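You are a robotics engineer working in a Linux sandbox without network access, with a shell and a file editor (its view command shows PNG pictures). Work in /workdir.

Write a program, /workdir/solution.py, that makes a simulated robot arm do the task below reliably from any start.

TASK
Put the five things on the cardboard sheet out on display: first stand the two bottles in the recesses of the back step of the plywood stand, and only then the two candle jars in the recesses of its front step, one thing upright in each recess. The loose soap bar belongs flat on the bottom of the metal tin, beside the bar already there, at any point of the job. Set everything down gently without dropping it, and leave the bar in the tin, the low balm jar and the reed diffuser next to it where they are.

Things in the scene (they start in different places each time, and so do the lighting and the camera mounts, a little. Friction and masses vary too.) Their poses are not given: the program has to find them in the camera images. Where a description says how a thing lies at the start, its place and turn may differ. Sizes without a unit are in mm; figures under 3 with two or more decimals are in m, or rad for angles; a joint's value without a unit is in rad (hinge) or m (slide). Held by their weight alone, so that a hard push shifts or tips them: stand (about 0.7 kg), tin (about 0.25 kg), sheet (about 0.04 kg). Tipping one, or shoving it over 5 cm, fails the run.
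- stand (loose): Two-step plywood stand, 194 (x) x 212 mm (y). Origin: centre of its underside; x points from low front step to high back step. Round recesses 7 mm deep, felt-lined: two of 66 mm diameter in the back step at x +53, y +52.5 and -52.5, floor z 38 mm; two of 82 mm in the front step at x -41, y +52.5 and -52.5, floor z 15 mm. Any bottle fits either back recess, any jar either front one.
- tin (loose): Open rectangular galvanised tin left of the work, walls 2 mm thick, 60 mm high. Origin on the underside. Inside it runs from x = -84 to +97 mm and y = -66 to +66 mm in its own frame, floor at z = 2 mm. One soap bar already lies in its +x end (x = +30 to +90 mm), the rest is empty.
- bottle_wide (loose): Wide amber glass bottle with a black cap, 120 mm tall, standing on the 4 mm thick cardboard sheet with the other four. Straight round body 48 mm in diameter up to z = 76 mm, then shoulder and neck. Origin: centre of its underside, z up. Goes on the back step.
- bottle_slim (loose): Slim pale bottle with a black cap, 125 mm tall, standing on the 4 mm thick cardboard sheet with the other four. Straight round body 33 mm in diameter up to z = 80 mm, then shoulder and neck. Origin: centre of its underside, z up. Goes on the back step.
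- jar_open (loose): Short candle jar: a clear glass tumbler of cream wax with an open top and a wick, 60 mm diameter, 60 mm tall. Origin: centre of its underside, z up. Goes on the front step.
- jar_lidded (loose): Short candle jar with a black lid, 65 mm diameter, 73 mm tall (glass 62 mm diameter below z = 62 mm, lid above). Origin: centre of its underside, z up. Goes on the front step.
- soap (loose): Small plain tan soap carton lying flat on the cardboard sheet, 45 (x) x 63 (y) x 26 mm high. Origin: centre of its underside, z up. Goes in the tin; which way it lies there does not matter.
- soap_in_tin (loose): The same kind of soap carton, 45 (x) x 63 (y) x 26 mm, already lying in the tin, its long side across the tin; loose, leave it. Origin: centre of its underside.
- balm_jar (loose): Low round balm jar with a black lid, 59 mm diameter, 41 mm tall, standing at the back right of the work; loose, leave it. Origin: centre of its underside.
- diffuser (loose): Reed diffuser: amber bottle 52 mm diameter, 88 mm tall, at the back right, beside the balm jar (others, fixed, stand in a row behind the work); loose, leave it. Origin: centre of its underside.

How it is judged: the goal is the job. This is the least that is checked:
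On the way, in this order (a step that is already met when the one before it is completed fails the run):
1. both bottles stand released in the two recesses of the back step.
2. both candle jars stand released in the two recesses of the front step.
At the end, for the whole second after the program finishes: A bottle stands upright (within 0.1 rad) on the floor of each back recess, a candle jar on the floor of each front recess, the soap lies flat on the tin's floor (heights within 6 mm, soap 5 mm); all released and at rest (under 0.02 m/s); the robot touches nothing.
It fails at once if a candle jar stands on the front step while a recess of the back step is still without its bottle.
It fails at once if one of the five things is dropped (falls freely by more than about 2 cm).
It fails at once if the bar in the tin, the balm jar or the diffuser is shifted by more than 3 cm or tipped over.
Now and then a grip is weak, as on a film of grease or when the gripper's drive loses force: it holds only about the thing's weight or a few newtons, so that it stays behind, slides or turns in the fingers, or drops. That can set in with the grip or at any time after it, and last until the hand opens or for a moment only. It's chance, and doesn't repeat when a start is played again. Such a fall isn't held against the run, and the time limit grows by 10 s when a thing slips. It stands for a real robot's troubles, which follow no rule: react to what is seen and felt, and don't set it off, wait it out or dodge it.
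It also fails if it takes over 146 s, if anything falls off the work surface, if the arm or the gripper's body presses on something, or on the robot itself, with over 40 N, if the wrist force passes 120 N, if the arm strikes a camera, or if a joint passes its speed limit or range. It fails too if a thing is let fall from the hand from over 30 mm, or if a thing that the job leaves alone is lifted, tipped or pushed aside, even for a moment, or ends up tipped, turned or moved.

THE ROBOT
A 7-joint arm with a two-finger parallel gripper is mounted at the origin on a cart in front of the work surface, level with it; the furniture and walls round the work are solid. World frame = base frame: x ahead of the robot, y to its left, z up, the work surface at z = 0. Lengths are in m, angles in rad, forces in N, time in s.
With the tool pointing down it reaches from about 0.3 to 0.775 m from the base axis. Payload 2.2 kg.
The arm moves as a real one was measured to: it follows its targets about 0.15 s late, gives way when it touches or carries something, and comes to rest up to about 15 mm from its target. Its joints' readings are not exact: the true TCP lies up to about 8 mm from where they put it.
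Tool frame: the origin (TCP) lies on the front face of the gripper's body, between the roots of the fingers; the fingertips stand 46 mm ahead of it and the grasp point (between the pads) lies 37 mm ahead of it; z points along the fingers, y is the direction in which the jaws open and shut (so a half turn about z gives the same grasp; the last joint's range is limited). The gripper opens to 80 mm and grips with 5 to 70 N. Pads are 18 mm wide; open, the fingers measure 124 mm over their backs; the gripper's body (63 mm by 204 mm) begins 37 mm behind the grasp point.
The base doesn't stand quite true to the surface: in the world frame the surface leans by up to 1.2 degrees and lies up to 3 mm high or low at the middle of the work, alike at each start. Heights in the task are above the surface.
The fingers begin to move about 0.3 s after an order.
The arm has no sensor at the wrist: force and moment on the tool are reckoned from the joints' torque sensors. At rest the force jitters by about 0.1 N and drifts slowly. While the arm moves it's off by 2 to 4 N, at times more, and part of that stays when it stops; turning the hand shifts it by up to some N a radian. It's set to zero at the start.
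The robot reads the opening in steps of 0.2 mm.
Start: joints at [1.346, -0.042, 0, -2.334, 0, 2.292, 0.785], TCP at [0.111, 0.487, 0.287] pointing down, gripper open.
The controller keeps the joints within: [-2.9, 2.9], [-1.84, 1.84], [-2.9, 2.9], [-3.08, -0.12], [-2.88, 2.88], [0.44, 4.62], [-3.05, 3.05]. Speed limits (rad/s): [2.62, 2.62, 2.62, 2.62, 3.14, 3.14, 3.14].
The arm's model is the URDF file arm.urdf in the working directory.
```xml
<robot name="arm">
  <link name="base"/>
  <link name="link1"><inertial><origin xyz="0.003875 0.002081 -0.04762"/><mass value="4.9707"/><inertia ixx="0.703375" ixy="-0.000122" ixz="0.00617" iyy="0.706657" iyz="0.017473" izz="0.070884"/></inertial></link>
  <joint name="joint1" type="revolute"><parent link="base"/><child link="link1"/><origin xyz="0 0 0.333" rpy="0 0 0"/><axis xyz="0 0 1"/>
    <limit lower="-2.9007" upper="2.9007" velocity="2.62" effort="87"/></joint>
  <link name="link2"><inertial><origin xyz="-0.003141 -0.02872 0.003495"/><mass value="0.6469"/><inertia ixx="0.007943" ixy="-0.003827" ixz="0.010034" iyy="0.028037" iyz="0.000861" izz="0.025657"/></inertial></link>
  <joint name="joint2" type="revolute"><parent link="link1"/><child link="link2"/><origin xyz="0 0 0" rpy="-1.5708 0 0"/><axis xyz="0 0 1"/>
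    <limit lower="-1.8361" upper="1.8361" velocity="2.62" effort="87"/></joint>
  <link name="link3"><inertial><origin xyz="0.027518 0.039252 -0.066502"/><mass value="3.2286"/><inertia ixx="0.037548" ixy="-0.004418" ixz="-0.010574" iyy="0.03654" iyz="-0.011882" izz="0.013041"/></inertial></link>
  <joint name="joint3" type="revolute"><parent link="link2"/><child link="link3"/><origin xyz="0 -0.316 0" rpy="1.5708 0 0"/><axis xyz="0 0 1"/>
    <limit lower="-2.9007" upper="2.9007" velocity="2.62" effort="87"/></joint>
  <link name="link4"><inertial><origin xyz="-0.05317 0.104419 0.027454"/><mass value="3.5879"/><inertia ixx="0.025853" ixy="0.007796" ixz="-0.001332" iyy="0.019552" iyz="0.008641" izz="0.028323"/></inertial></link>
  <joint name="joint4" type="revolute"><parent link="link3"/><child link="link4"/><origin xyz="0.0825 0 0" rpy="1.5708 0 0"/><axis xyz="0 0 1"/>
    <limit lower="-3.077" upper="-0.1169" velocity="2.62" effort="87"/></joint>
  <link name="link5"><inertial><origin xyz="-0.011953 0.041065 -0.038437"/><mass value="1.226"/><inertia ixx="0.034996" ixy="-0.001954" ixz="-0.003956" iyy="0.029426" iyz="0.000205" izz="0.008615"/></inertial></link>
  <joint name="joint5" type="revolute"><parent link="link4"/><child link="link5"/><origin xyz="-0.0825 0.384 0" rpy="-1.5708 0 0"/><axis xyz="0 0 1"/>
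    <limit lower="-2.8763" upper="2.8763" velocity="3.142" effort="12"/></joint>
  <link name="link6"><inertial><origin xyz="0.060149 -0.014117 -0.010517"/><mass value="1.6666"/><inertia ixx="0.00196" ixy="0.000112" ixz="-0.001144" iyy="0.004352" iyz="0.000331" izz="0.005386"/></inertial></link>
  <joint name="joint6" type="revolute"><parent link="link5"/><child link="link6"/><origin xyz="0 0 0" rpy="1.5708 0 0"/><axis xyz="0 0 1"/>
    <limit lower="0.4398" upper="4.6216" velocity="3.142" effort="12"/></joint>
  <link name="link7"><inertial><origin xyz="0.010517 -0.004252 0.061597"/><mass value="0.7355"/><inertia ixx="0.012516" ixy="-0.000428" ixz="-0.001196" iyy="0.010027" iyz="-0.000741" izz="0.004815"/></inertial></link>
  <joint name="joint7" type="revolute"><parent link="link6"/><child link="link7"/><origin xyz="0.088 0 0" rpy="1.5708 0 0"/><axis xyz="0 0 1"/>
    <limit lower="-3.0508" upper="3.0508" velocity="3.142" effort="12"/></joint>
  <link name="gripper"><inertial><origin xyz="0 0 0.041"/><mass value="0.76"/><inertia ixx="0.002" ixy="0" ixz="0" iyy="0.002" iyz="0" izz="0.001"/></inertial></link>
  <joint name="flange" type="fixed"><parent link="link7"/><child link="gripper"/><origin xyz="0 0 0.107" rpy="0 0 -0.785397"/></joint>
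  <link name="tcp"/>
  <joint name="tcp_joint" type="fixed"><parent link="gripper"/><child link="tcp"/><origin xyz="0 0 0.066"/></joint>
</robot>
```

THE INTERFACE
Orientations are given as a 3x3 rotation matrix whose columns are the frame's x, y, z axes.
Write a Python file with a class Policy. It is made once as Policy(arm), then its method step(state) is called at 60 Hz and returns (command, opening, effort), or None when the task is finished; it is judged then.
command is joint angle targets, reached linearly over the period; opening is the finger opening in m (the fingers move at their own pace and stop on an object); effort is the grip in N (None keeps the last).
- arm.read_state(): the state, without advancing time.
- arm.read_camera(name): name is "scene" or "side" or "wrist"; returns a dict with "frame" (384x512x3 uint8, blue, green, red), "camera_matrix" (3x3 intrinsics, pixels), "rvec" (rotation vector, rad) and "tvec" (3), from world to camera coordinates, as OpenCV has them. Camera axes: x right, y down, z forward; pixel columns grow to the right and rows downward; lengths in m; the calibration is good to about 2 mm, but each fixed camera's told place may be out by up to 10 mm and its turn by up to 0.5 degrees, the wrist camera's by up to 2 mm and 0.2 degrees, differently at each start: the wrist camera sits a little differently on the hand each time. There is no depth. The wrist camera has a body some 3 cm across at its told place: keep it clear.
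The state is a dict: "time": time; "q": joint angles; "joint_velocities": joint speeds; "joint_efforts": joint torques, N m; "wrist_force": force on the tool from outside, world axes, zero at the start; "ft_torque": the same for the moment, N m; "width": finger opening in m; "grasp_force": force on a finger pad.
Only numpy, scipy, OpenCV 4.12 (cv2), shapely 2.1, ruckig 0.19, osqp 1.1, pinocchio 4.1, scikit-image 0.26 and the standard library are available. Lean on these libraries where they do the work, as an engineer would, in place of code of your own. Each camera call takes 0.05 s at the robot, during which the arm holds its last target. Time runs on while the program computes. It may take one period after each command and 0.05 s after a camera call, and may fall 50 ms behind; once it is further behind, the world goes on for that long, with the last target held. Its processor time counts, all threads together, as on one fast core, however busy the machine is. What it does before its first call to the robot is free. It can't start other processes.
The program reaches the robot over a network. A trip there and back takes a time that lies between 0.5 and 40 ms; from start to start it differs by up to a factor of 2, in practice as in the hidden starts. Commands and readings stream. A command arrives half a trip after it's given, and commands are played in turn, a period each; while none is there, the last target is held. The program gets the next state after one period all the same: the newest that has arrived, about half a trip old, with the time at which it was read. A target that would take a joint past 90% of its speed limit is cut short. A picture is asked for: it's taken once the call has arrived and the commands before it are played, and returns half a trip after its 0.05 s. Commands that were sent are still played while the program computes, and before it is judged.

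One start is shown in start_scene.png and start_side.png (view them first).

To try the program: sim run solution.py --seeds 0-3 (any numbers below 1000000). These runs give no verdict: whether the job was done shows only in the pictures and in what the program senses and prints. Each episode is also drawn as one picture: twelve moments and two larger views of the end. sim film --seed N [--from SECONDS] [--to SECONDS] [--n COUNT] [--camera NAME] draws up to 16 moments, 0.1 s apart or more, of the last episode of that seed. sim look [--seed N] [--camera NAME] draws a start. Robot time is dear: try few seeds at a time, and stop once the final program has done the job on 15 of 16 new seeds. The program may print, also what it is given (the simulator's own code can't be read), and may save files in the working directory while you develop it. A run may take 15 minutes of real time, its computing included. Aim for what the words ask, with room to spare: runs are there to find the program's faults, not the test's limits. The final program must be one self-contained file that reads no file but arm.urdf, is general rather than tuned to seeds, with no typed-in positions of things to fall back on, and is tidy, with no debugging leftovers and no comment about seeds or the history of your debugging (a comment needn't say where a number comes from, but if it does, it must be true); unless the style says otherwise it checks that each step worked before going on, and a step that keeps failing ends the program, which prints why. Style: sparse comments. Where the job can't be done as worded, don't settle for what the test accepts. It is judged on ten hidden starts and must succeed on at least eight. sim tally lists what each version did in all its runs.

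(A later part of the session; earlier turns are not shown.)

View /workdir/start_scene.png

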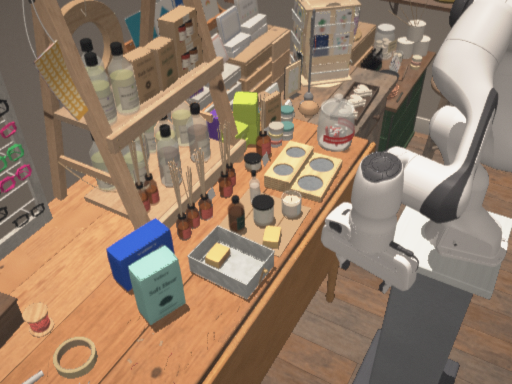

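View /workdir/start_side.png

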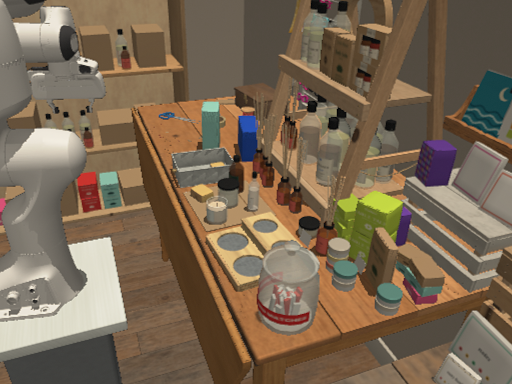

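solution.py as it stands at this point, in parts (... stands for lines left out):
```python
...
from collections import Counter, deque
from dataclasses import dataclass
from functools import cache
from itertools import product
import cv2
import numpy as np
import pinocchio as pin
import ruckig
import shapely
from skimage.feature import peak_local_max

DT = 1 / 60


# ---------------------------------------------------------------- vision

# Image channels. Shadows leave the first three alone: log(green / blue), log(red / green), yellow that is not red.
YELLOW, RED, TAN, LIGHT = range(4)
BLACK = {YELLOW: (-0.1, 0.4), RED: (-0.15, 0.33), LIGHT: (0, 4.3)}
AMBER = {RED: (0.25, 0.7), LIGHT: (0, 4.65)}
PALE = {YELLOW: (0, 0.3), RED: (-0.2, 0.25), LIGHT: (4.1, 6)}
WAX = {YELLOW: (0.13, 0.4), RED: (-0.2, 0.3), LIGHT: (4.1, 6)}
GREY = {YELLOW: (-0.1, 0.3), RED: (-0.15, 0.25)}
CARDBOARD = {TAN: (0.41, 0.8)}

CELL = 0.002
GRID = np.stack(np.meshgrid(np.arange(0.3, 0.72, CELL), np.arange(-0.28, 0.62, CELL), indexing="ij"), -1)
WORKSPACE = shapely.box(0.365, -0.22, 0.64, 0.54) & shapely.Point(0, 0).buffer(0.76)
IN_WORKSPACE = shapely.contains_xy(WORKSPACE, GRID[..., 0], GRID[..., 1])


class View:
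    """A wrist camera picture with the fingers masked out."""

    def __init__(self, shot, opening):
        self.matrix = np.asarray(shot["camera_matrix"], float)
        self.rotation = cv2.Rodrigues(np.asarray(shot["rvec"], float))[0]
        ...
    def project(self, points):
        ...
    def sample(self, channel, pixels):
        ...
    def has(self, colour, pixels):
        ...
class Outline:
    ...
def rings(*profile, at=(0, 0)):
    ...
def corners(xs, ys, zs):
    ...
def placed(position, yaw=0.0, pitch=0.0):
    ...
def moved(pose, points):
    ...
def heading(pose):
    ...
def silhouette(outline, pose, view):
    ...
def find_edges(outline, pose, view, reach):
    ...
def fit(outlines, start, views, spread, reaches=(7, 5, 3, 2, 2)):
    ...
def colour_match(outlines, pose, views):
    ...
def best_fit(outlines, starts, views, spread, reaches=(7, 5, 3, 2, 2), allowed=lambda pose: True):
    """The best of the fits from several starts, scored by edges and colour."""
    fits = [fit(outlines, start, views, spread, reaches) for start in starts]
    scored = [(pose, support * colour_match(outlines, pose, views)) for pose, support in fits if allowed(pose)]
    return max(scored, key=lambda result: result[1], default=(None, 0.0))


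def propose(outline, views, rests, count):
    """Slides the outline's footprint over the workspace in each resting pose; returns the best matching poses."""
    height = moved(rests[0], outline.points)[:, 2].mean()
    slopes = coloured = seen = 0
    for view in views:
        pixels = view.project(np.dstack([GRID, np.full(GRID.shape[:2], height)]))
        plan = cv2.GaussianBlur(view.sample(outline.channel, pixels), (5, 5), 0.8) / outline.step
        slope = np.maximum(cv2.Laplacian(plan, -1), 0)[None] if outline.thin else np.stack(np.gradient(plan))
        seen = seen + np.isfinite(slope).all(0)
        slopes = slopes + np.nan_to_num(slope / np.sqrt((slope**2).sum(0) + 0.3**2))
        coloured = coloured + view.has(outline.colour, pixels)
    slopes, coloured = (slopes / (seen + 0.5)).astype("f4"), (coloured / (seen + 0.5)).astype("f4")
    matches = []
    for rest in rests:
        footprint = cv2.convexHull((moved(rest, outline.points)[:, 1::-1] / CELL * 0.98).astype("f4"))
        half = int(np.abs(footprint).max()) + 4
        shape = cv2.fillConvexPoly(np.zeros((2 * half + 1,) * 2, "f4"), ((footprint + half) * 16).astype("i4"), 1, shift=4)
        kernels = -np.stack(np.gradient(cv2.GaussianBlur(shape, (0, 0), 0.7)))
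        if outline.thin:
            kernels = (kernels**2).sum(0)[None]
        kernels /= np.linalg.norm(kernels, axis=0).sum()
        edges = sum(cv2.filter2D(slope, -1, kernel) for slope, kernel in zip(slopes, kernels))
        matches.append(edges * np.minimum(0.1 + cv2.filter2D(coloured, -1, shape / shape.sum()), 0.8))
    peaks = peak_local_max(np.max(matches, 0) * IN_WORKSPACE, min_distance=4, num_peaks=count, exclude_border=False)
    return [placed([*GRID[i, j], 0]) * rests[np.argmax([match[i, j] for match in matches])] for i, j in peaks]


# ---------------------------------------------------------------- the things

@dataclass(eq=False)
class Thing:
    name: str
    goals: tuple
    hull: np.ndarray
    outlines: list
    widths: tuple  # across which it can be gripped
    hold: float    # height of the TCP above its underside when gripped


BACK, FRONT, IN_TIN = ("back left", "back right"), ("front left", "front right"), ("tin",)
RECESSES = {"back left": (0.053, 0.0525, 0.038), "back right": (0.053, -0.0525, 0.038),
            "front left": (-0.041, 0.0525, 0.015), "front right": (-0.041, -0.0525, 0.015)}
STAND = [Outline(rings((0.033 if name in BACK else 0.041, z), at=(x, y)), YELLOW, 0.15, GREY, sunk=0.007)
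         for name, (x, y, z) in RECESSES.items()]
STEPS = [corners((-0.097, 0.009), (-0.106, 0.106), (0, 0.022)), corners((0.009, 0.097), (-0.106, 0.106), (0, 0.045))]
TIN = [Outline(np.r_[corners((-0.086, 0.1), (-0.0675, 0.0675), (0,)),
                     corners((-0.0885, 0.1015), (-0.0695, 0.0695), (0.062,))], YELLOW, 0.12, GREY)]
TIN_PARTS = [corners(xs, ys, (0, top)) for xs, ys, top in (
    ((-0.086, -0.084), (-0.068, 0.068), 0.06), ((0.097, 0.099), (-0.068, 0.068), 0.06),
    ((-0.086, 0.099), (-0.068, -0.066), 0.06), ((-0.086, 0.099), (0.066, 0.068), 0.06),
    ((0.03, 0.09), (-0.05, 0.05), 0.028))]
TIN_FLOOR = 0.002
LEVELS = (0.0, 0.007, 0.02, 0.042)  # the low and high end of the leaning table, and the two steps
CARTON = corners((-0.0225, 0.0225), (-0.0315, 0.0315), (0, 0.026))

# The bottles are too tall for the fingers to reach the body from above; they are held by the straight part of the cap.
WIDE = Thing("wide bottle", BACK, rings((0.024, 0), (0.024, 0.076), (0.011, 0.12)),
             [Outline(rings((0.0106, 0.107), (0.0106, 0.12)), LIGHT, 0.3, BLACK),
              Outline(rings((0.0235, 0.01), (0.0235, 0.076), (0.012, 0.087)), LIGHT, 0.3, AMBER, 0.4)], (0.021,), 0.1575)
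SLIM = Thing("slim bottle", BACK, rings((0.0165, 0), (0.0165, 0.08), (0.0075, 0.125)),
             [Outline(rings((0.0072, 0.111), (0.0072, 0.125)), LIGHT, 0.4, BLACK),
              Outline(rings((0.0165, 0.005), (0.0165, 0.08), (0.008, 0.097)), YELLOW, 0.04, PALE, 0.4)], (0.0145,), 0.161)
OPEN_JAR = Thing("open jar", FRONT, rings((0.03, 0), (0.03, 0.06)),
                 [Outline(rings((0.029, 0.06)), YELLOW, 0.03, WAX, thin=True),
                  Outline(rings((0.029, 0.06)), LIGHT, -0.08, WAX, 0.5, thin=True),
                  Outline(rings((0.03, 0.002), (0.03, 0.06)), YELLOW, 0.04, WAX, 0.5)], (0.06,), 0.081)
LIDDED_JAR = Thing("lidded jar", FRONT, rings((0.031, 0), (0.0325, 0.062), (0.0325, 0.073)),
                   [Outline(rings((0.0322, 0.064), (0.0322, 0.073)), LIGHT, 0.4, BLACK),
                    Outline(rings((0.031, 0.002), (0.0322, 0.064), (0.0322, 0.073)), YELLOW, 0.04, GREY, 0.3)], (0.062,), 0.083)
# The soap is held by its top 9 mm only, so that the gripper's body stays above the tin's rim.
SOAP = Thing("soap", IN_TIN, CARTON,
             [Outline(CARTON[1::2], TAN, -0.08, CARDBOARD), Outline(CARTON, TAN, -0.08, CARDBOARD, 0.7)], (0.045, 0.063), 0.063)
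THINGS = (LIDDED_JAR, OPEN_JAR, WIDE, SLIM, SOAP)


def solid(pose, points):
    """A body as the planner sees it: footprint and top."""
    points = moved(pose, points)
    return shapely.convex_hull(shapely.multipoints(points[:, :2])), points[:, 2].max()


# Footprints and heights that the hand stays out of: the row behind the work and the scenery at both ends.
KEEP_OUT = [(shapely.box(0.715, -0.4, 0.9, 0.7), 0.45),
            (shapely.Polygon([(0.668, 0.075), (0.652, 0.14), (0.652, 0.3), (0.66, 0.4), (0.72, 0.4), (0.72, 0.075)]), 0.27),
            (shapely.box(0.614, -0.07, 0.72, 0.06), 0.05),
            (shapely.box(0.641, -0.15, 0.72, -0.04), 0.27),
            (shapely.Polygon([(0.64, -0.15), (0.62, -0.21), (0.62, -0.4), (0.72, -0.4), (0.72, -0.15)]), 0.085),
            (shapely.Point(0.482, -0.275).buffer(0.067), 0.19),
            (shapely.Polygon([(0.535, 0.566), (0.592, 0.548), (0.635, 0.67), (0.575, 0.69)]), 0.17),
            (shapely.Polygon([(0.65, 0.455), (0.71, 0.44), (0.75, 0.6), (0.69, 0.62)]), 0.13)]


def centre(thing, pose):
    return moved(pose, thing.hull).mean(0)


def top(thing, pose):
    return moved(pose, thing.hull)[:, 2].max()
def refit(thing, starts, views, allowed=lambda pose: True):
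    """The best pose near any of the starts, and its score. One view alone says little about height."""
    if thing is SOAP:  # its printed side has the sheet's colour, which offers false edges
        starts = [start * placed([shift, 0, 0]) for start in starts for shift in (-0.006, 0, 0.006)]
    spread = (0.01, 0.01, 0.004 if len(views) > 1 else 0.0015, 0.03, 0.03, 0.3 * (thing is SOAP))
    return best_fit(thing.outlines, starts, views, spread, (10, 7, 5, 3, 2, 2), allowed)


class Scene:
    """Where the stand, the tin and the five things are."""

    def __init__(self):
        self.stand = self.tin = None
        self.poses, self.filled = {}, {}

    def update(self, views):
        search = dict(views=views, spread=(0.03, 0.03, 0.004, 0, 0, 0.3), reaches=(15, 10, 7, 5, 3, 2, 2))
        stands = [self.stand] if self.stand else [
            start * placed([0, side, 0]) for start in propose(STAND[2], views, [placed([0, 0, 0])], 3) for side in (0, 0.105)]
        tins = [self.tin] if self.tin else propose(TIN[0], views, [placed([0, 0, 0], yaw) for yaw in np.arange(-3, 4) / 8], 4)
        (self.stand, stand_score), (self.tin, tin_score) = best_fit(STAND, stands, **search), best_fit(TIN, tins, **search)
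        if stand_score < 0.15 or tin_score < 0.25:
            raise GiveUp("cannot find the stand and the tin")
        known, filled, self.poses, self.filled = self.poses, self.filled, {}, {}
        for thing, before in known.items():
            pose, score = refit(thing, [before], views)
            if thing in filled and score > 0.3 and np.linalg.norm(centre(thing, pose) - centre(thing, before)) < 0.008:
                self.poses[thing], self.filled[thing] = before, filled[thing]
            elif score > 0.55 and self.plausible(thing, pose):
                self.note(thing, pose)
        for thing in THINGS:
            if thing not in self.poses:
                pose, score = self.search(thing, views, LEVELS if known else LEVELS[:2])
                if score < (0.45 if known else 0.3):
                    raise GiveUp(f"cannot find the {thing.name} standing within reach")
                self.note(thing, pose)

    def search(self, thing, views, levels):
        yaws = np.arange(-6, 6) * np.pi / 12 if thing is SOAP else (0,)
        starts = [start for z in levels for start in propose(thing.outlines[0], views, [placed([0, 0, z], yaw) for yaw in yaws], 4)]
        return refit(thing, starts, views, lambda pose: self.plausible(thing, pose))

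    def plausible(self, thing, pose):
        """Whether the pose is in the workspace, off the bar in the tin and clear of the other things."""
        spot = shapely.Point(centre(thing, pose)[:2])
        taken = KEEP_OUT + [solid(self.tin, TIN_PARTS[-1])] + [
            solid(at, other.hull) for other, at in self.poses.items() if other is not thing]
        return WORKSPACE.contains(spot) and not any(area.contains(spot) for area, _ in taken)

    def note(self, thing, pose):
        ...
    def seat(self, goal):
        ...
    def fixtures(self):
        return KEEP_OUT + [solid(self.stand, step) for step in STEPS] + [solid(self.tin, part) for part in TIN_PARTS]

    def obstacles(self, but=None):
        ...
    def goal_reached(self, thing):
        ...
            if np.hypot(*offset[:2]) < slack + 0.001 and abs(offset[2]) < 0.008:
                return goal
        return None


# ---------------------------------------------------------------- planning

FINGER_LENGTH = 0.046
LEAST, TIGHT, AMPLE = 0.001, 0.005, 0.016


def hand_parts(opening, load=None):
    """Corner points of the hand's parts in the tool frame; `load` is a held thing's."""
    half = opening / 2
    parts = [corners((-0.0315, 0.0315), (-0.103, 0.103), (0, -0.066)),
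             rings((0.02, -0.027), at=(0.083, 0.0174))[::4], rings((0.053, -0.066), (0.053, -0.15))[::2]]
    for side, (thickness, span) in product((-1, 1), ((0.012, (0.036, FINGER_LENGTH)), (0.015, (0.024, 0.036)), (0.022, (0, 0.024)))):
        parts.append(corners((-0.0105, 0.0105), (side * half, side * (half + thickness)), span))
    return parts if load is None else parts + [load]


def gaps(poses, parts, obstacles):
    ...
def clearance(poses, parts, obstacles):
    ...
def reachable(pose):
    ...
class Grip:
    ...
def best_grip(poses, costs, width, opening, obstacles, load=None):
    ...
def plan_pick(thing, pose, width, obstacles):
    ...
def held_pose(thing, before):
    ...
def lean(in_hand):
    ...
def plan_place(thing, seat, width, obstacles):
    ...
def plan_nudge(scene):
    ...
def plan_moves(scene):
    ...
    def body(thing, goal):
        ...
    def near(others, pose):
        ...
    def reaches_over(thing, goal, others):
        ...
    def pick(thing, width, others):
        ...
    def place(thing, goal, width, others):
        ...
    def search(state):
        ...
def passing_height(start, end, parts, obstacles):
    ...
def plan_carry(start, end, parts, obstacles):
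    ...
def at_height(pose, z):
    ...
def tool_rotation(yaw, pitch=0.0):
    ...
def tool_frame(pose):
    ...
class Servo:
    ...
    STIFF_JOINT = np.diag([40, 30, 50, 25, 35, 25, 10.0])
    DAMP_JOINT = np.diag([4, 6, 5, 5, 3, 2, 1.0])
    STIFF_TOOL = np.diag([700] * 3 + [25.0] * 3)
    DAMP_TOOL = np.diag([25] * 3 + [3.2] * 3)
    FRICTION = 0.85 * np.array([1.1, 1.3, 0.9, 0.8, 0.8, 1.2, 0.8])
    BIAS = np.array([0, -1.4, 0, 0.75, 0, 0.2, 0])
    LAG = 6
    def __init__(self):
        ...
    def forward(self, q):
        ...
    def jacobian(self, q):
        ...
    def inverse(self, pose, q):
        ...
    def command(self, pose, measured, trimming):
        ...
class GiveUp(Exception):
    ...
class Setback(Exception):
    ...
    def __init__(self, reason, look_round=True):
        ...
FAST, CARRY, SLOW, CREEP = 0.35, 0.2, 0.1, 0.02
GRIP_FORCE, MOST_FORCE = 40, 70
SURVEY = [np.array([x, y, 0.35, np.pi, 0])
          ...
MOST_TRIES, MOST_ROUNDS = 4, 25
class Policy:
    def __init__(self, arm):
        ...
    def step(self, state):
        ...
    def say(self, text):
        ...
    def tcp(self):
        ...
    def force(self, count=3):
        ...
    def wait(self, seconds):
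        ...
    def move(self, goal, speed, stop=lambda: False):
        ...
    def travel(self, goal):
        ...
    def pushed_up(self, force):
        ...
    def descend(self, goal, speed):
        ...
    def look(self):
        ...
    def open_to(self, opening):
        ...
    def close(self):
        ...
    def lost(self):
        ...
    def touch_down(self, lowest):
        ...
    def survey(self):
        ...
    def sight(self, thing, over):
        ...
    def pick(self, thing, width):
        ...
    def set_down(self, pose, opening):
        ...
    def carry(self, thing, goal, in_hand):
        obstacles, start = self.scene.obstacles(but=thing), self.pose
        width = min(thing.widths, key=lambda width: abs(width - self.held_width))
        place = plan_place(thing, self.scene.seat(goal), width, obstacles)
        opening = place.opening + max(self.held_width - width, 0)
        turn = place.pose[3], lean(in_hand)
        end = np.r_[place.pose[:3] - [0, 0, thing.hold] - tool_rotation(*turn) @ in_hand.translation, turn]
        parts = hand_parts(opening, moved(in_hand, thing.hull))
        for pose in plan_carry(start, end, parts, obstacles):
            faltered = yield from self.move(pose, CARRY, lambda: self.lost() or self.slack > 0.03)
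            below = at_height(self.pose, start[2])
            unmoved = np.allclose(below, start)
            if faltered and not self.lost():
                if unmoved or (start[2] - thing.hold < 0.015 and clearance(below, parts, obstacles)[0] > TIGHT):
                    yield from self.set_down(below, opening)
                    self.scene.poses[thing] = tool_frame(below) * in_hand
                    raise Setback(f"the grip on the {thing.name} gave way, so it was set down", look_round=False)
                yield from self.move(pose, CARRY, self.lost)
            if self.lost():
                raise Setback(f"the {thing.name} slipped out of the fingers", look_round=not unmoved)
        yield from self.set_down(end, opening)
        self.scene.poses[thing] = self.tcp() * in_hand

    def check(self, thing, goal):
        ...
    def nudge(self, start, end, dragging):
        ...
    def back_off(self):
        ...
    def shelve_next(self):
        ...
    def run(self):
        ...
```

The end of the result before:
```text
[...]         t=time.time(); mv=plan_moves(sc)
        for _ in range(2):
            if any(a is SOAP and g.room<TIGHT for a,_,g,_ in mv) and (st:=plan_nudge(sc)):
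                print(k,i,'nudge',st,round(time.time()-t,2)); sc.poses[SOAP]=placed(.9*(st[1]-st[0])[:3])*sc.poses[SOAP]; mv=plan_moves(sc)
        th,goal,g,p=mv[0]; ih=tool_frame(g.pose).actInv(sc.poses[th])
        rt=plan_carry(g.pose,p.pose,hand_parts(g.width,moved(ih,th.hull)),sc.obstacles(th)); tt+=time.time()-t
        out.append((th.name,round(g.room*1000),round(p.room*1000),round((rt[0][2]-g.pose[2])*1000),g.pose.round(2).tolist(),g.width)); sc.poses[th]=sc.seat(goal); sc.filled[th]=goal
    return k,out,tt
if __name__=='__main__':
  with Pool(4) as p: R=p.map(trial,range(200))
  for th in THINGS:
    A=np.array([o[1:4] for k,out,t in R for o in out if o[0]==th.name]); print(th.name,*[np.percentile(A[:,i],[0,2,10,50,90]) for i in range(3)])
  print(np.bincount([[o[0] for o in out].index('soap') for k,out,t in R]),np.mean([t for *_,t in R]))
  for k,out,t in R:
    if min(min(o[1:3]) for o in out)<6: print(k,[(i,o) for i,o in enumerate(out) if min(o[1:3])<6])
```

```bash
cd /workdir && cat > dev/t9.py <<'E'
import sys; sys.path.insert(0,'.')
from solution import *
import pickle,glob
ims=[]
X,Y=np.meshgrid(np.arange(.56,.76,.001),np.arange(-.2,.12,.001),indexing='ij')
for f in sorted(glob.glob('data/r_*'))[8:]:
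    sh,log=pickle.load(open(f,'rb'))
    if len(sh)<6: continue
    ims.append(((sh[4]['frame']/255)**.7*255).astype('u1')[100:,100:])
ims=ims[:12]
cv2.imwrite('/tmp/z.png',np.vstack([np.hstack(ims[i:i+4]) for i in range(0,12,4)]))
E
python3 dev/t9.py
```

View /tmp/z.png

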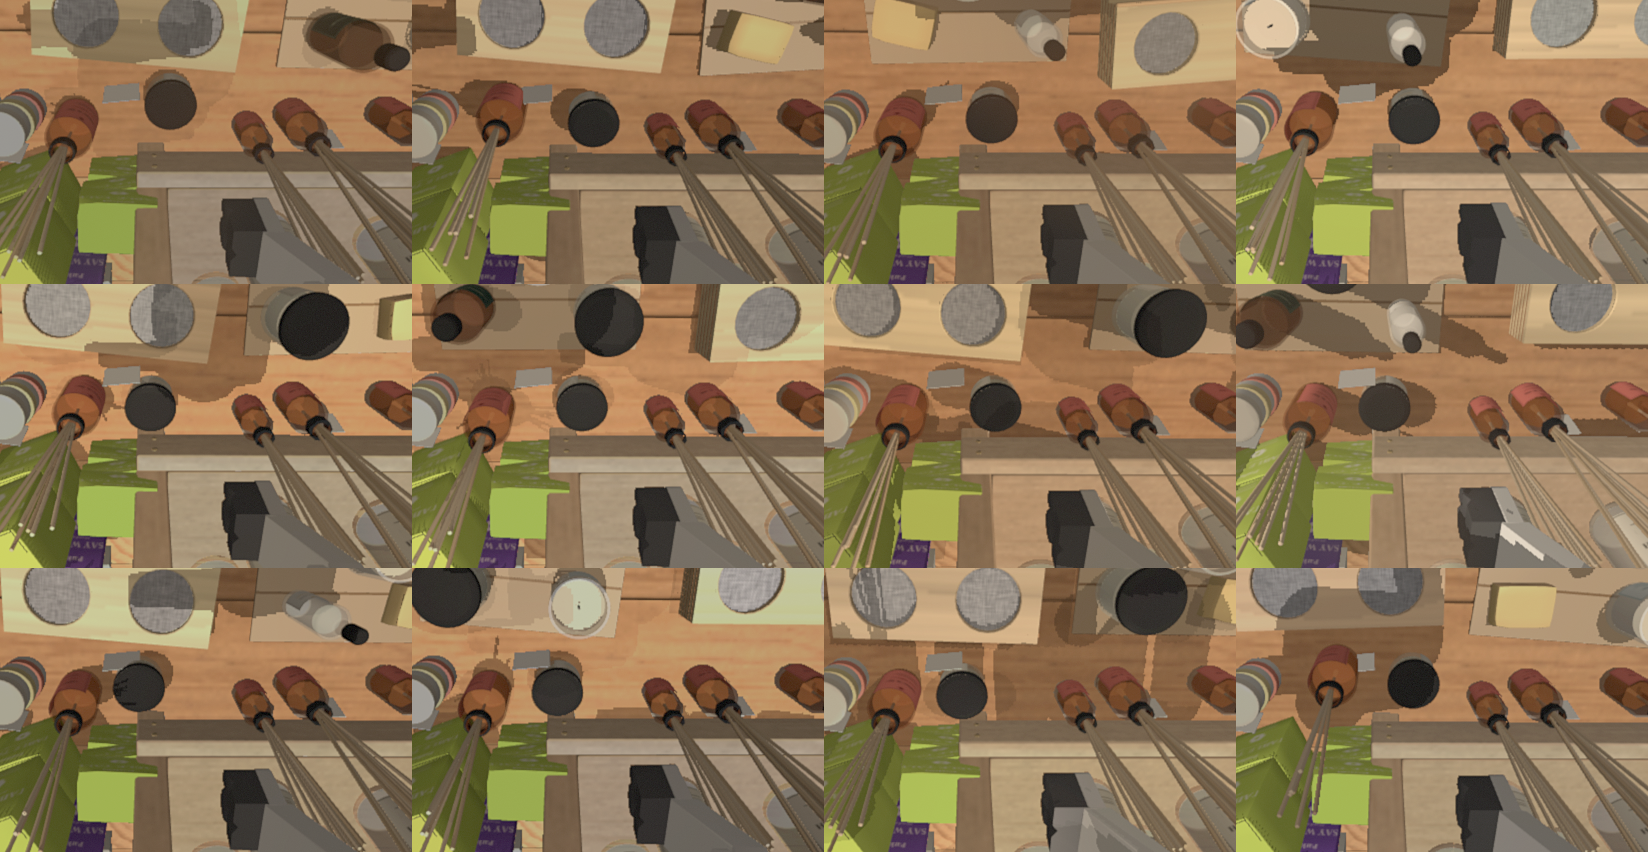

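```bash
cd /workdir && cp solution.py dev/v2.py && cat > dev/t10.py <<'E'
import sys; sys.path.insert(0,'.')
from solution import *
import solution as S
import pickle,glob,time
np.set_printoptions(linewidth=200,suppress=True,precision=3)
REG=shapely.box(.6,-.16,.715,.07)
S.IN_WORKSPACE=shapely.contains_xy(REG,GRID[...,0],GRID[...,1])
BALM=[Outline(rings((0.0293,0.031),(0.0293,0.041)),LIGHT,.4,BLACK)]
DIF=[Outline(rings((0.026,0.004),(0.026,0.06),(0.015,0.074)),LIGHT,.3,{RED:(.25,1.1),LIGHT:(0,5.1)}),Outline(rings((0.0145,0.076),(0.0145,0.088)),LIGHT,.3,{LIGHT:(0,4.8)},.5)]
ims=[]
for f in sorted(glob.glob('data/c2*'))+sorted(glob.glob('data/r_*')):
    sh,log=pickle.load(open(f,'rb')); ix=[o for o in sh[:6] if o['st']['time']<10 and View(o,.08).centre[2]>.38]; V=[View(o,.08) for o in ix]
    if len(V)<5: continue
    t=time.time(); out=[]; im=((ix[-2]['frame']/255)**.7*255).astype('u1'); im=cv2.resize(im,None,fx=2,fy=2)
    for m in (BALM,DIF):
        st=propose(m[0],V,[placed([0,0,.004])],4)
        r=[best_fit(m,[s],V,(.01,.01,.003,0,0,0),(10,7,5,3,2,2)) for s in st]; r.sort(key=lambda x:-x[1])
        p=r[0][0]; sec=[s for q,s in r if np.linalg.norm(q.translation-p.translation)>.01]
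        out.append(f'{p.translation} {r[0][1]:.2f} {max(sec,default=0):.2f}')
        for o in m:
            for u in V[-2].project(silhouette(o,p,V[-2])[0]): cv2.circle(im,tuple((u*2+.5).astype(int).tolist()),1,(0,255,0),-1)
    for z in (.24,):
        for u in V[-2].project(moved(p,rings((.035,z)))): cv2.circle(im,tuple((u*2+.5).astype(int).tolist()),1,(255,0,0),-1)
    ims.append(im[300:,150:620])
    print(f,len(V),round(time.time()-t,2),*out)
ims=ims[-16:][::2]
cv2.imwrite('/tmp/z.png',np.vstack([np.hstack(ims[i:i+4]) for i in range(0,8,4)]))
E
python3 dev/t10.py
```

View /tmp/z.png

```text
data/r_15610_2076.pkl 6 0.31 [0.665 0.014 0.004] 0.90 0.04 [ 0.668 -0.103  0.005] 0.70 0.13
data/r_15685_2097.pkl 6 0.41 [ 0.669 -0.017  0.003] 0.88 0.23 [ 0.662 -0.095  0.002] 0.33 0.19
data/r_16251_2289.pkl 6 0.33 [0.647 0.005 0.001] 0.92 0.25 [ 0.677 -0.108  0.003] 0.67 0.17
data/r_16251_2293.pkl 6 0.66 [0.67  0.018 0.002] 0.87 0.09 [ 0.656 -0.085  0.004] 0.50 0.14
data/r_16252_2287.pkl 6 0.28 [0.664 0.003 0.004] 0.90 0.05 [ 0.674 -0.101  0.004] 0.61 0.15
data/r_16252_2291.pkl 6 0.29 [0.665 0.014 0.004] 0.90 0.04 [ 0.668 -0.103  0.005] 0.70 0.13
data/r_16372_2323.pkl 6 0.28 [ 0.669 -0.017  0.003] 0.88 0.23 [ 0.662 -0.095  0.002] 0.33 0.19
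data/r_16924_2496.pkl 6 0.32 [0.67  0.005 0.002] 0.90 0.06 [ 0.683 -0.102  0.004] 0.63 0.19
data/r_16924_2497.pkl 6 0.42 [0.669 0.007 0.005] 0.87 0.05 [ 0.686 -0.123  0.003] 0.20 0.16
data/r_16925_2494.pkl 6 0.44 [ 0.669 -0.019  0.005] 0.91 0.06 [ 0.678 -0.104  0.004] 0.53 0.17
data/r_16925_2495.pkl 6 0.41 [ 0.664 -0.03   0.004] 0.89 0.29 [ 0.673 -0.098  0.003] 0.28 0.16
data/r_17029_2541.pkl 6 0.45 [ 0.67  -0.023  0.003] 0.91 0.25 [ 0.682 -0.106  0.004] 0.65 0.40
data/r_17030_2544.pkl 6 0.27 [ 0.674 -0.032  0.005] 0.90 0.11 [ 0.695 -0.13   0.005] 0.23 0.14
data/r_17043_2558.pkl 6 0.49 [0.66  0.014 0.004] 0.87 0.05 [ 0.65  -0.075  0.004] 0.55 0.20
data/r_17132_2568.pkl 6 0.31 [ 0.663 -0.017  0.003] 0.89 0.13 [ 0.668 -0.105  0.003] 0.66 0.15
data/r_17800_2758.pkl 6 0.3 [ 0.664 -0.03   0.004] 0.89 0.29 [ 0.673 -0.098  0.003] 0.28 0.16
data/r_17800_2761.pkl 6 0.28 [ 0.674 -0.032  0.005] 0.90 0.11 [ 0.695 -0.13   0.005] 0.23 0.14
data/r_18112_2876.pkl 6 0.44 [ 0.668 -0.017  0.004] 0.85 0.24 [ 0.668 -0.095  0.004] 0.63 0.29
data/r_18112_2877.pkl 6 0.47 [0.667 0.019 0.002] 0.89 0.20 [ 0.67  -0.083  0.004] 0.56 0.13
data/r_18112_2882.pkl 6 0.45 [0.672 0.007 0.004] 0.87 0.23 [ 0.703 -0.117  0.004] 0.24 0.20
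data/r_18113_2881.pkl 6 0.49 [0.665 0.015 0.003] 0.86 0.23 [ 0.667 -0.089  0.004] 0.61 0.13
```

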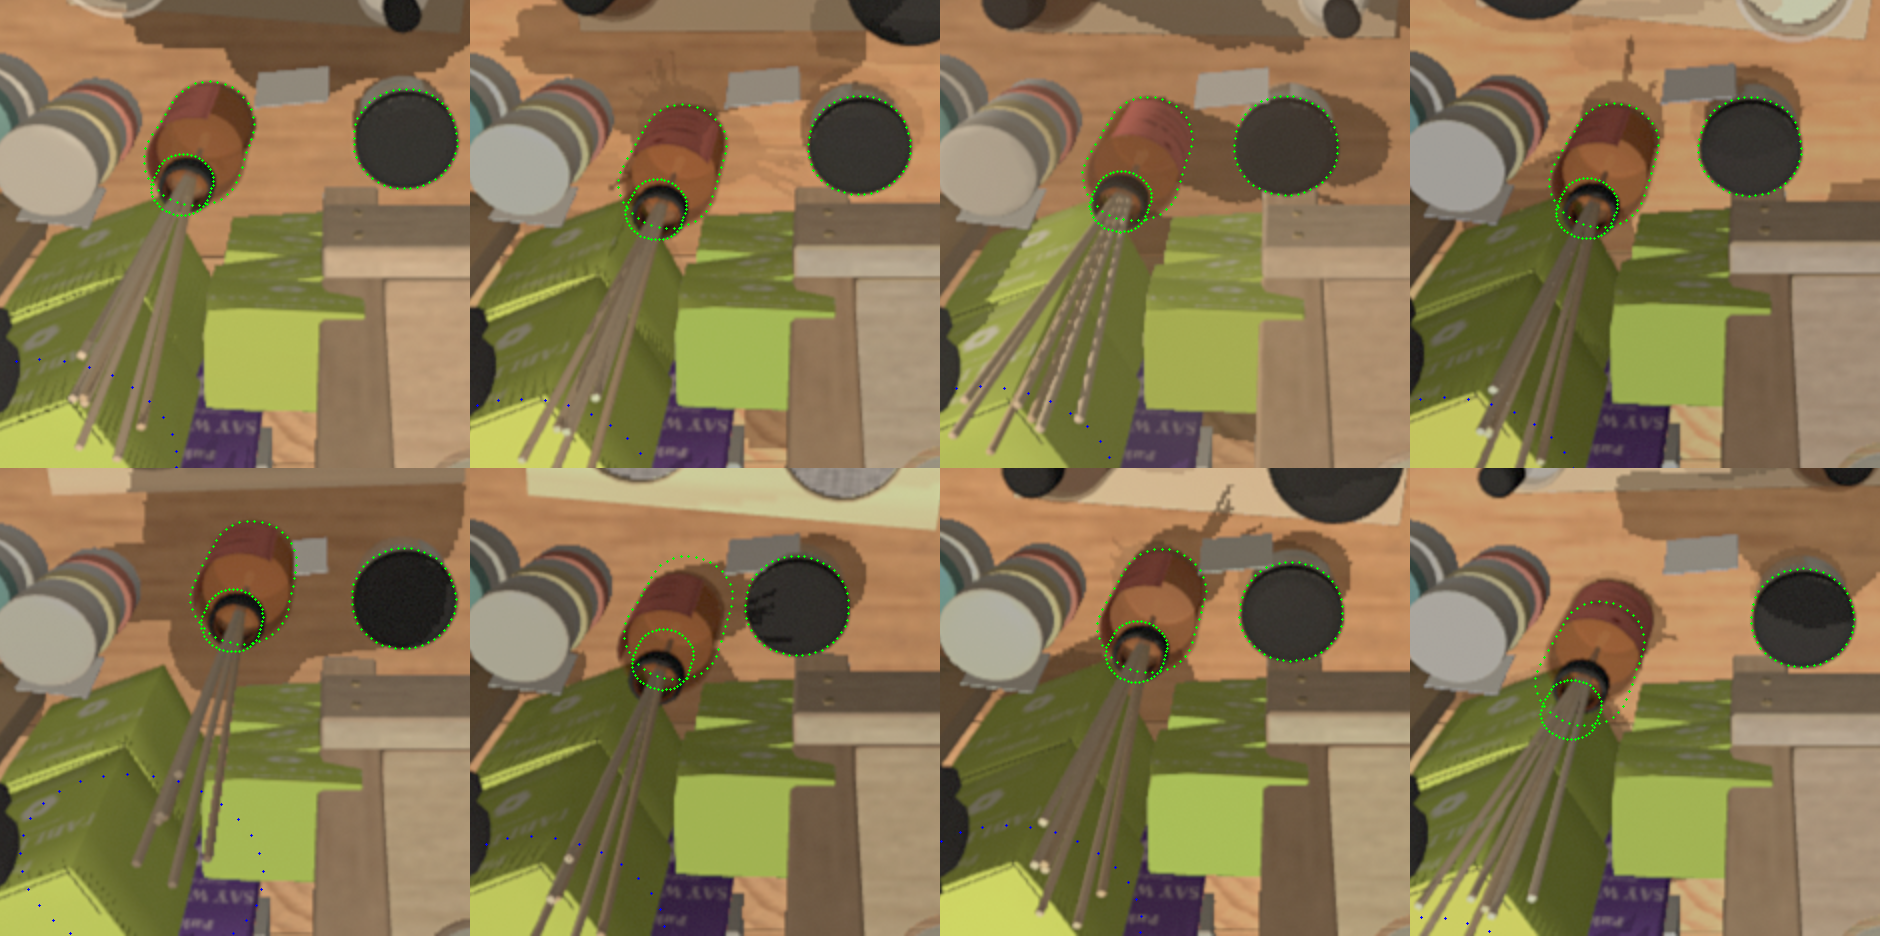

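```bash
cd /workdir && python3 - <<'E'
import re
s=open('dev/t10.py').read()
s=re.sub(r"DIF=.*\n","DIF=[Outline(rings((0.0135,0.078),(0.0135,0.088)),LIGHT,.3,{LIGHT:(0,4.8)}),Outline(rings((0.0255,0.004),(0.0255,0.058),(0.015,0.072)),RED,-.15,{RED:(.3,1.3)})]\n",s)
s=s.replace("[placed([0,0,.004])],4)","[placed([0,0,.004])],6)").replace("for z in (.24,)","for z in (.21,)").replace("rings((.035,z))","rings((.03,z))")
open('dev/t10.py','w').write(s)
E
python3 dev/t10.py
```

View /tmp/z.png

```text
data/r_15610_2076.pkl 6 0.54 [0.665 0.014 0.004] 0.90 0.04 [ 0.666 -0.101  0.008] 0.61 0.20
data/r_15685_2097.pkl 6 0.36 [ 0.669 -0.017  0.003] 0.88 0.23 [ 0.668 -0.098  0.006] 0.70 0.21
data/r_16251_2289.pkl 6 0.34 [0.647 0.005 0.001] 0.92 0.25 [ 0.677 -0.107  0.005] 0.68 0.19
data/r_16251_2293.pkl 6 0.34 [0.67  0.018 0.002] 0.87 0.09 [ 0.656 -0.084  0.006] 0.64 0.19
data/r_16252_2287.pkl 6 0.35 [0.664 0.003 0.004] 0.90 0.05 [ 0.674 -0.101  0.008] 0.70 0.21
data/r_16252_2291.pkl 6 0.33 [0.665 0.014 0.004] 0.90 0.04 [ 0.666 -0.101  0.008] 0.61 0.20
data/r_16372_2323.pkl 6 0.33 [ 0.669 -0.017  0.003] 0.88 0.23 [ 0.668 -0.098  0.006] 0.70 0.21
data/r_16924_2496.pkl 6 0.45 [0.67  0.005 0.002] 0.90 0.06 [ 0.682 -0.1    0.007] 0.69 0.25
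data/r_16924_2497.pkl 6 0.35 [0.669 0.007 0.005] 0.87 0.05 [ 0.678 -0.098  0.009] 0.70 0.19
data/r_16925_2494.pkl 6 0.32 [ 0.669 -0.019  0.005] 0.91 0.06 [ 0.677 -0.104  0.007] 0.68 0.18
data/r_16925_2495.pkl 6 0.33 [ 0.664 -0.03   0.004] 0.89 0.29 [ 0.681 -0.102  0.007] 0.69 0.22
data/r_17029_2541.pkl 6 0.34 [ 0.67  -0.023  0.003] 0.91 0.25 [ 0.681 -0.105  0.007] 0.64 0.25
data/r_17030_2544.pkl 6 0.34 [ 0.674 -0.032  0.005] 0.90 0.11 [ 0.68  -0.109  0.008] 0.76 0.23
data/r_17043_2558.pkl 6 0.34 [0.66  0.014 0.004] 0.87 0.05 [ 0.649 -0.074  0.006] 0.64 0.20
data/r_17132_2568.pkl 6 0.34 [ 0.663 -0.017  0.003] 0.89 0.13 [ 0.667 -0.104  0.007] 0.68 0.28
data/r_17800_2758.pkl 6 0.38 [ 0.664 -0.03   0.004] 0.89 0.29 [ 0.681 -0.102  0.007] 0.69 0.22
data/r_17800_2761.pkl 6 0.5 [ 0.674 -0.032  0.005] 0.90 0.11 [ 0.68  -0.109  0.008] 0.76 0.23
data/r_18112_2876.pkl 6 0.47 [ 0.668 -0.017  0.004] 0.85 0.24 [ 0.666 -0.094  0.008] 0.64 0.20
data/r_18112_2877.pkl 6 0.48 [0.667 0.019 0.002] 0.89 0.20 [ 0.669 -0.081  0.007] 0.60 0.19
data/r_18112_2882.pkl 6 0.49 [0.672 0.007 0.004] 0.87 0.23 [ 0.686 -0.11   0.008] 0.71 0.23
data/r_18113_2881.pkl 6 0.49 [0.665 0.015 0.003] 0.86 0.23 [ 0.667 -0.088  0.007] 0.63 0.20
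```

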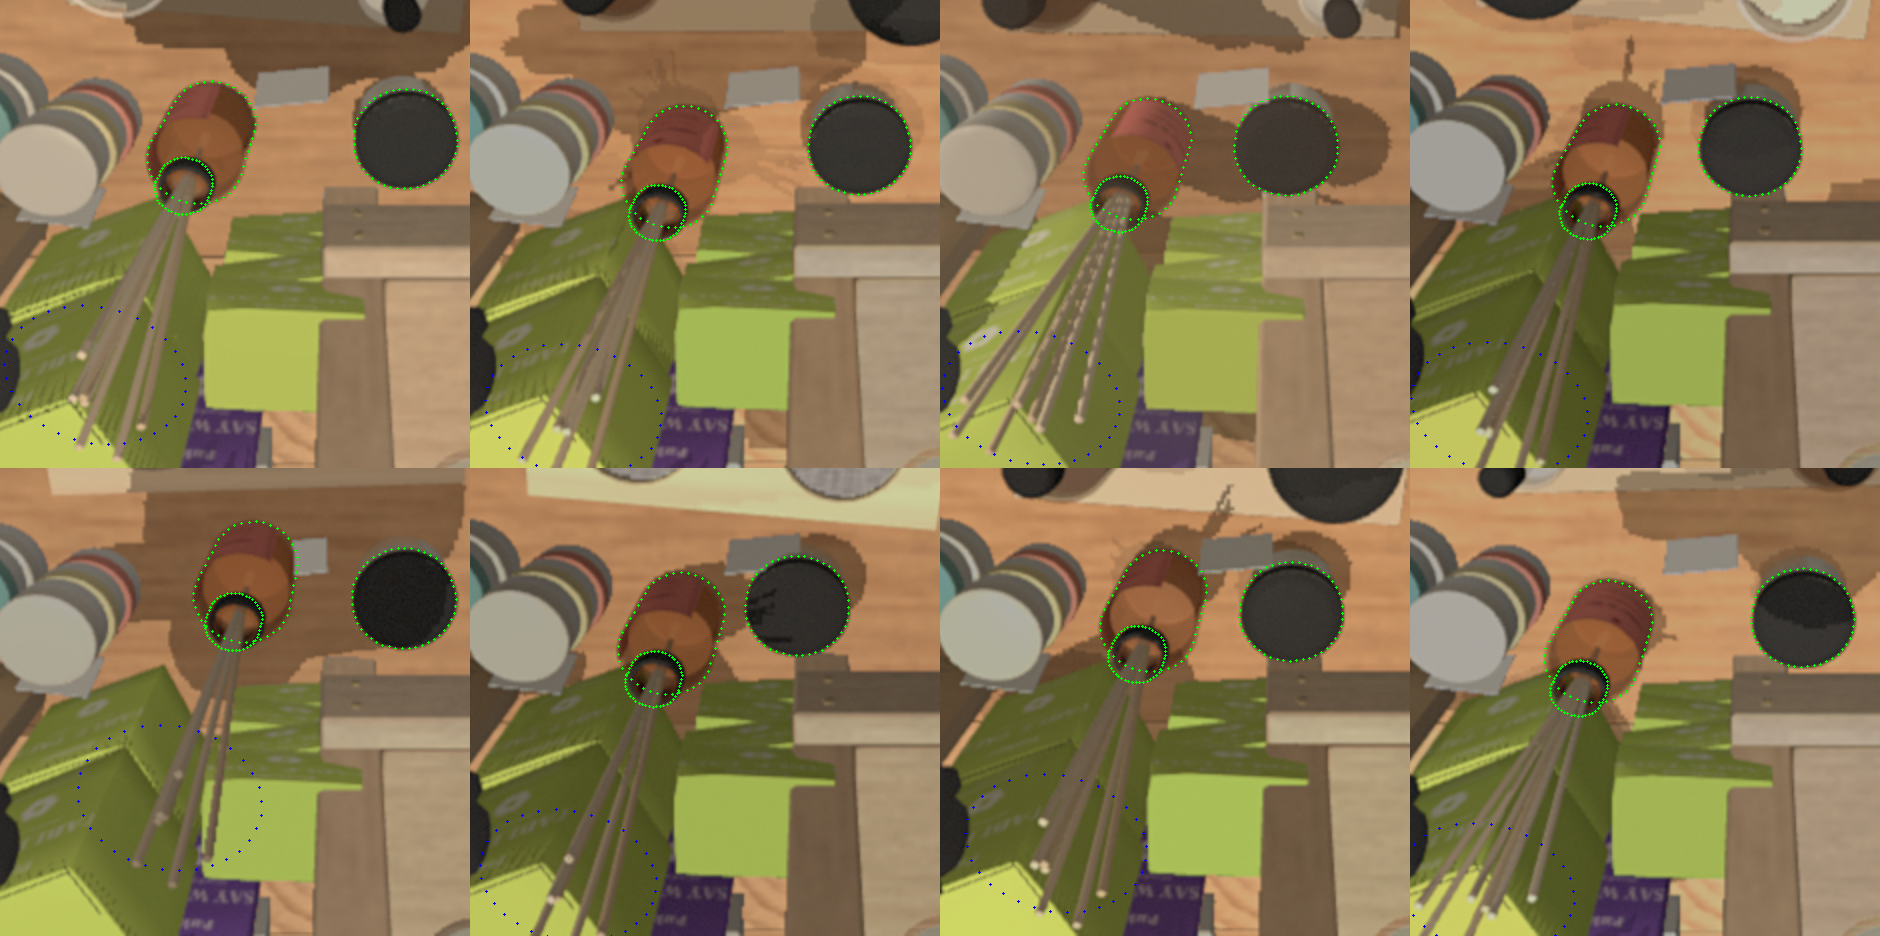

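```bash
cd /workdir && python3 - <<'E'
s=open('solution.py').read()
def rep(a,b):
    global s
    assert s.count(a)==1,(s.count(a),a)
    s=s.replace(a,b)
rep('''# Image channels. Shadows leave the first three alone: log(green / blue), log(red / green), yellow that is not red.
''','''# Image channels: log(green / blue), log(red / green), yellow that is not red, log brightness.
''')
rep('''AMBER = {RED: (0.25, 0.7), LIGHT: (0, 4.65)}
''','''DARK = {LIGHT: (0, 4.8)}
AMBER = {RED: (0.25, 0.7), LIGHT: (0, 4.65)}
RUSSET = {RED: (0.3, 1.3)}
''')
rep('''IN_WORKSPACE = shapely.contains_xy(WORKSPACE, GRID[..., 0], GRID[..., 1])
''','''IN_WORKSPACE = shapely.contains_xy(WORKSPACE, GRID[..., 0], GRID[..., 1])
AT_BACK_RIGHT = (GRID[..., 0] > 0.61) & (GRID[..., 1] < 0.07)
''')
rep('''def propose(outline, views, rests, count):
    """Slides the outline's footprint over the workspace in each resting pose; returns the best matching poses."""''',
'''def propose(outline, views, rests, count, region=IN_WORKSPACE):
    """Slides the outline's footprint over a region in each resting pose; returns the best matching poses."""''')
rep('''        shape = cv2.fillConvexPoly(np.zeros((2 * half + 1,) * 2, "f4"), ((footprint + half) * 16).astype("i4"), 1, shift=4)
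''','''        shape = np.zeros((2 * half + 1,) * 2, "f4")
        cv2.fillConvexPoly(shape, ((footprint + half) * 16).astype("i4"), 1, shift=4)
''')
rep("np.max(matches, 0) * IN_WORKSPACE,","np.max(matches, 0) * region,")
a=s.index("@dataclass(eq=False)\nclass Thing:"); b=s.index("BACK, FRONT, IN_TIN =")
s=s[:a]+'''@dataclass(eq=False)
class Thing:
    name: str
    hull: np.ndarray
    outlines: list
    goals: tuple = ()
    widths: tuple = ()  # across which it can be gripped
    hold: float = 0.0   # height of the TCP above its underside when gripped


'''+s[b:]
a=s.index("# The bottles are too tall"); b=s.index("def solid(")
s=s[:a]+'''# The bottles are too tall for the fingers to reach the body from above, so they are held by the cap.
WIDE = Thing("wide bottle", rings((0.024, 0), (0.024, 0.076), (0.011, 0.12)),
             [Outline(rings((0.0106, 0.107), (0.0106, 0.12)), LIGHT, 0.3, BLACK),
              Outline(rings((0.0235, 0.01), (0.0235, 0.076), (0.012, 0.087)), LIGHT, 0.3, AMBER, 0.4)],
             BACK, widths=(0.021,), hold=0.1575)
SLIM = Thing("slim bottle", rings((0.0165, 0), (0.0165, 0.08), (0.0075, 0.125)),
             [Outline(rings((0.0072, 0.111), (0.0072, 0.125)), LIGHT, 0.4, BLACK),
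              Outline(rings((0.0165, 0.005), (0.0165, 0.08), (0.008, 0.097)), YELLOW, 0.04, PALE, 0.4)],
             BACK, widths=(0.0145,), hold=0.161)
OPEN_JAR = Thing("open jar", rings((0.03, 0), (0.03, 0.06)),
                 [Outline(rings((0.029, 0.06)), YELLOW, 0.03, WAX, thin=True),
                  Outline(rings((0.029, 0.06)), LIGHT, -0.08, WAX, 0.5, thin=True),
                  Outline(rings((0.03, 0.002), (0.03, 0.06)), YELLOW, 0.04, WAX, 0.5)],
                 FRONT, widths=(0.06,), hold=0.081)
LIDDED_JAR = Thing("lidded jar", rings((0.031, 0), (0.0325, 0.062), (0.0325, 0.073)),
                   [Outline(rings((0.0322, 0.064), (0.0322, 0.073)), LIGHT, 0.4, BLACK),
                    Outline(rings((0.031, 0.002), (0.0322, 0.064), (0.0322, 0.073)), YELLOW, 0.04, GREY, 0.3)],
                   FRONT, widths=(0.062,), hold=0.083)
# The soap is held by its top 9 mm only, so that the gripper's body stays above the tin's rim.
SOAP = Thing("soap", CARTON,
             [Outline(CARTON[1::2], TAN, -0.08, CARDBOARD), Outline(CARTON, TAN, -0.08, CARDBOARD, 0.7)],
             IN_TIN, widths=(0.045, 0.063), hold=0.063)
THINGS = (LIDDED_JAR, OPEN_JAR, WIDE, SLIM, SOAP)

# These are left alone. Their hulls have a margin, and the diffuser's takes in its reeds.
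BYSTANDERS = (
    Thing("balm jar", rings((0.034, 0), (0.034, 0.046)),
          [Outline(rings((0.0293, 0.031), (0.0293, 0.041)), LIGHT, 0.4, BLACK)]),
    Thing("diffuser", rings((0.032, 0), (0.032, 0.25)),
          [Outline(rings((0.0135, 0.078), (0.0135, 0.088)), LIGHT, 0.3, DARK),
           Outline(rings((0.0255, 0.004), (0.0255, 0.058), (0.015, 0.072)), RED, -0.15, RUSSET)]))


'''+s[b:]
a=s.index("# Footprints and heights"); b=s.index("def centre(")
s=s[:a]+'''# Footprints and heights of the fixed scenery behind the work and at both ends of it.
SCENERY = [
    (shapely.box(0.715, -0.4, 0.9, 0.7), 0.45),
    (shapely.Polygon([(0.668, 0.075), (0.652, 0.14), (0.652, 0.3), (0.66, 0.4), (0.72, 0.4), (0.72, 0.075)]), 0.27),
    (shapely.Polygon([(0.64, -0.15), (0.62, -0.21), (0.62, -0.4), (0.72, -0.4), (0.72, -0.15)]), 0.085),
    (shapely.Point(0.482, -0.275).buffer(0.067), 0.19),
    (shapely.Polygon([(0.535, 0.566), (0.592, 0.548), (0.635, 0.67), (0.575, 0.69)]), 0.17),
    (shapely.Polygon([(0.65, 0.455), (0.71, 0.44), (0.75, 0.6), (0.69, 0.62)]), 0.13)]


'''+s[b:]
a=s.index("class Scene:"); b=s.index("        known, filled, self.poses")
s=s[:a]+'''class Scene:
    """Where the stand, the tin and the loose things are."""

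    def __init__(self):
        self.stand = self.tin = None
        self.bystanders, self.poses, self.filled = [], {}, {}

    def find_fixtures(self, views):
        if self.stand:
            stands, tins = [self.stand], [self.tin]
        else:
            recesses = propose(STAND[2], views, [placed([0, 0, 0])], 3)
            stands = [recess * placed([0, side, 0]) for recess in recesses for side in (0, 0.105)]
            tins = propose(TIN[0], views, [placed([0, 0, 0], yaw) for yaw in np.arange(-3, 4) / 8], 4)
            self.bystanders = [self.find_bystander(thing, views) for thing in BYSTANDERS]
        search = dict(views=views, spread=(0.03, 0.03, 0.004, 0, 0, 0.3), reaches=(15, 10, 7, 5, 3, 2, 2))
        self.stand, stand_score = best_fit(STAND, stands, **search)
        self.tin, tin_score = best_fit(TIN, tins, **search)
        if stand_score < 0.15 or tin_score < 0.25:
            raise GiveUp("cannot find the stand and the tin")

    @staticmethod
    def find_bystander(thing, views):
        starts = propose(thing.outlines[0], views, [placed([0, 0, 0.004])], 6, AT_BACK_RIGHT)
        pose, score = best_fit(thing.outlines, starts, views, (0.01, 0.01, 0.003, 0, 0, 0), (10, 7, 5, 3, 2, 2))
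        if score < 0.3:
            raise GiveUp(f"cannot find the {thing.name}")
        return solid(pose, thing.hull)

    def update(self, views):
        self.find_fixtures(views)
'''+s[b:]
rep('''        starts = [start for z in levels for start in propose(thing.outlines[0], views, [placed([0, 0, z], yaw) for yaw in yaws], 4)]
''','''        starts = [start for z in levels
                  for start in propose(thing.outlines[0], views, [placed([0, 0, z], yaw) for yaw in yaws], 4)]
''')
rep("taken = KEEP_OUT + [","taken = SCENERY + self.bystanders + [")
rep('''        return KEEP_OUT + [solid(self.stand, step) for step in STEPS] + [solid(self.tin, part) for part in TIN_PARTS]
''','''        return (SCENERY + self.bystanders + [solid(self.stand, step) for step in STEPS]
                + [solid(self.tin, part) for part in TIN_PARTS])
''')
rep('''    for side, (thickness, span) in product((-1, 1), ((0.012, (0.036, FINGER_LENGTH)), (0.015, (0.024, 0.036)), (0.022, (0, 0.024)))):
''','''    for side, (thickness, span) in product((-1, 1), FINGER_SECTIONS):
''')
rep('''FINGER_LENGTH = 0.046
''','''FINGER_LENGTH = 0.046
FINGER_SECTIONS = ((0.012, (0.036, FINGER_LENGTH)), (0.015, (0.024, 0.036)), (0.022, (0, 0.024)))
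''')
rep('''f"the grip on the {thing.name} gave way, so it was set down"''','''f"the grip on the {thing.name} gave way"''')
open('solution.py','w').write(s)
E
awk 'length>120{print FILENAME": "FNR": "length": "$0}' solution.py; python3 -m pyflakes solution.py 2>&1 | head
```

```text
solution.py: 489: 121:                    for twist in (-0.15, 0, 0.15) for x in (-0.012, -0.006, 0, 0.006) for y in (-0.008, -0.004, 0, 0.004)]
solution.py: 512: 126:         if not WORKSPACE.buffer(-0.03).contains(footprint.centroid) or any(footprint.overlaps(area) for area, _ in obstacles):
solution.py: 524: 123:             stroke = [np.r_[start + way * run, yaw, pitch] for run in np.linspace(0, distance + 0.006 * (not dragging), 3)]
solution.py: 527: 131:                 merit = min(2 * room, after, AMPLE) - 0.02 * distance - 0.3 * np.ptp(tips @ way) - 0.005 * pitch - 0.008 * dragging
solution.py: 570: 122:                     cost = sum(np.exp(-grip.merit / 0.004) + (10 + len(waiting)) * (grip.room <= LEAST) for grip in grips)
solution.py: 820: 121:         yield from self.travel(at_height(over, top(thing, expected) + FINGER_LENGTH + (0.08 if thing is SOAP else 0.04)))
solution.py: 824: 129:             pose, score = max((pose, score), scene.search(thing, [view], (expected.translation[2],)), key=lambda found: found[1])
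solution.py: 926: 122:         if any(thing is SOAP and grip.room < TIGHT for thing, _, grip, _ in moves) and (stroke := plan_nudge(self.scene)):
```

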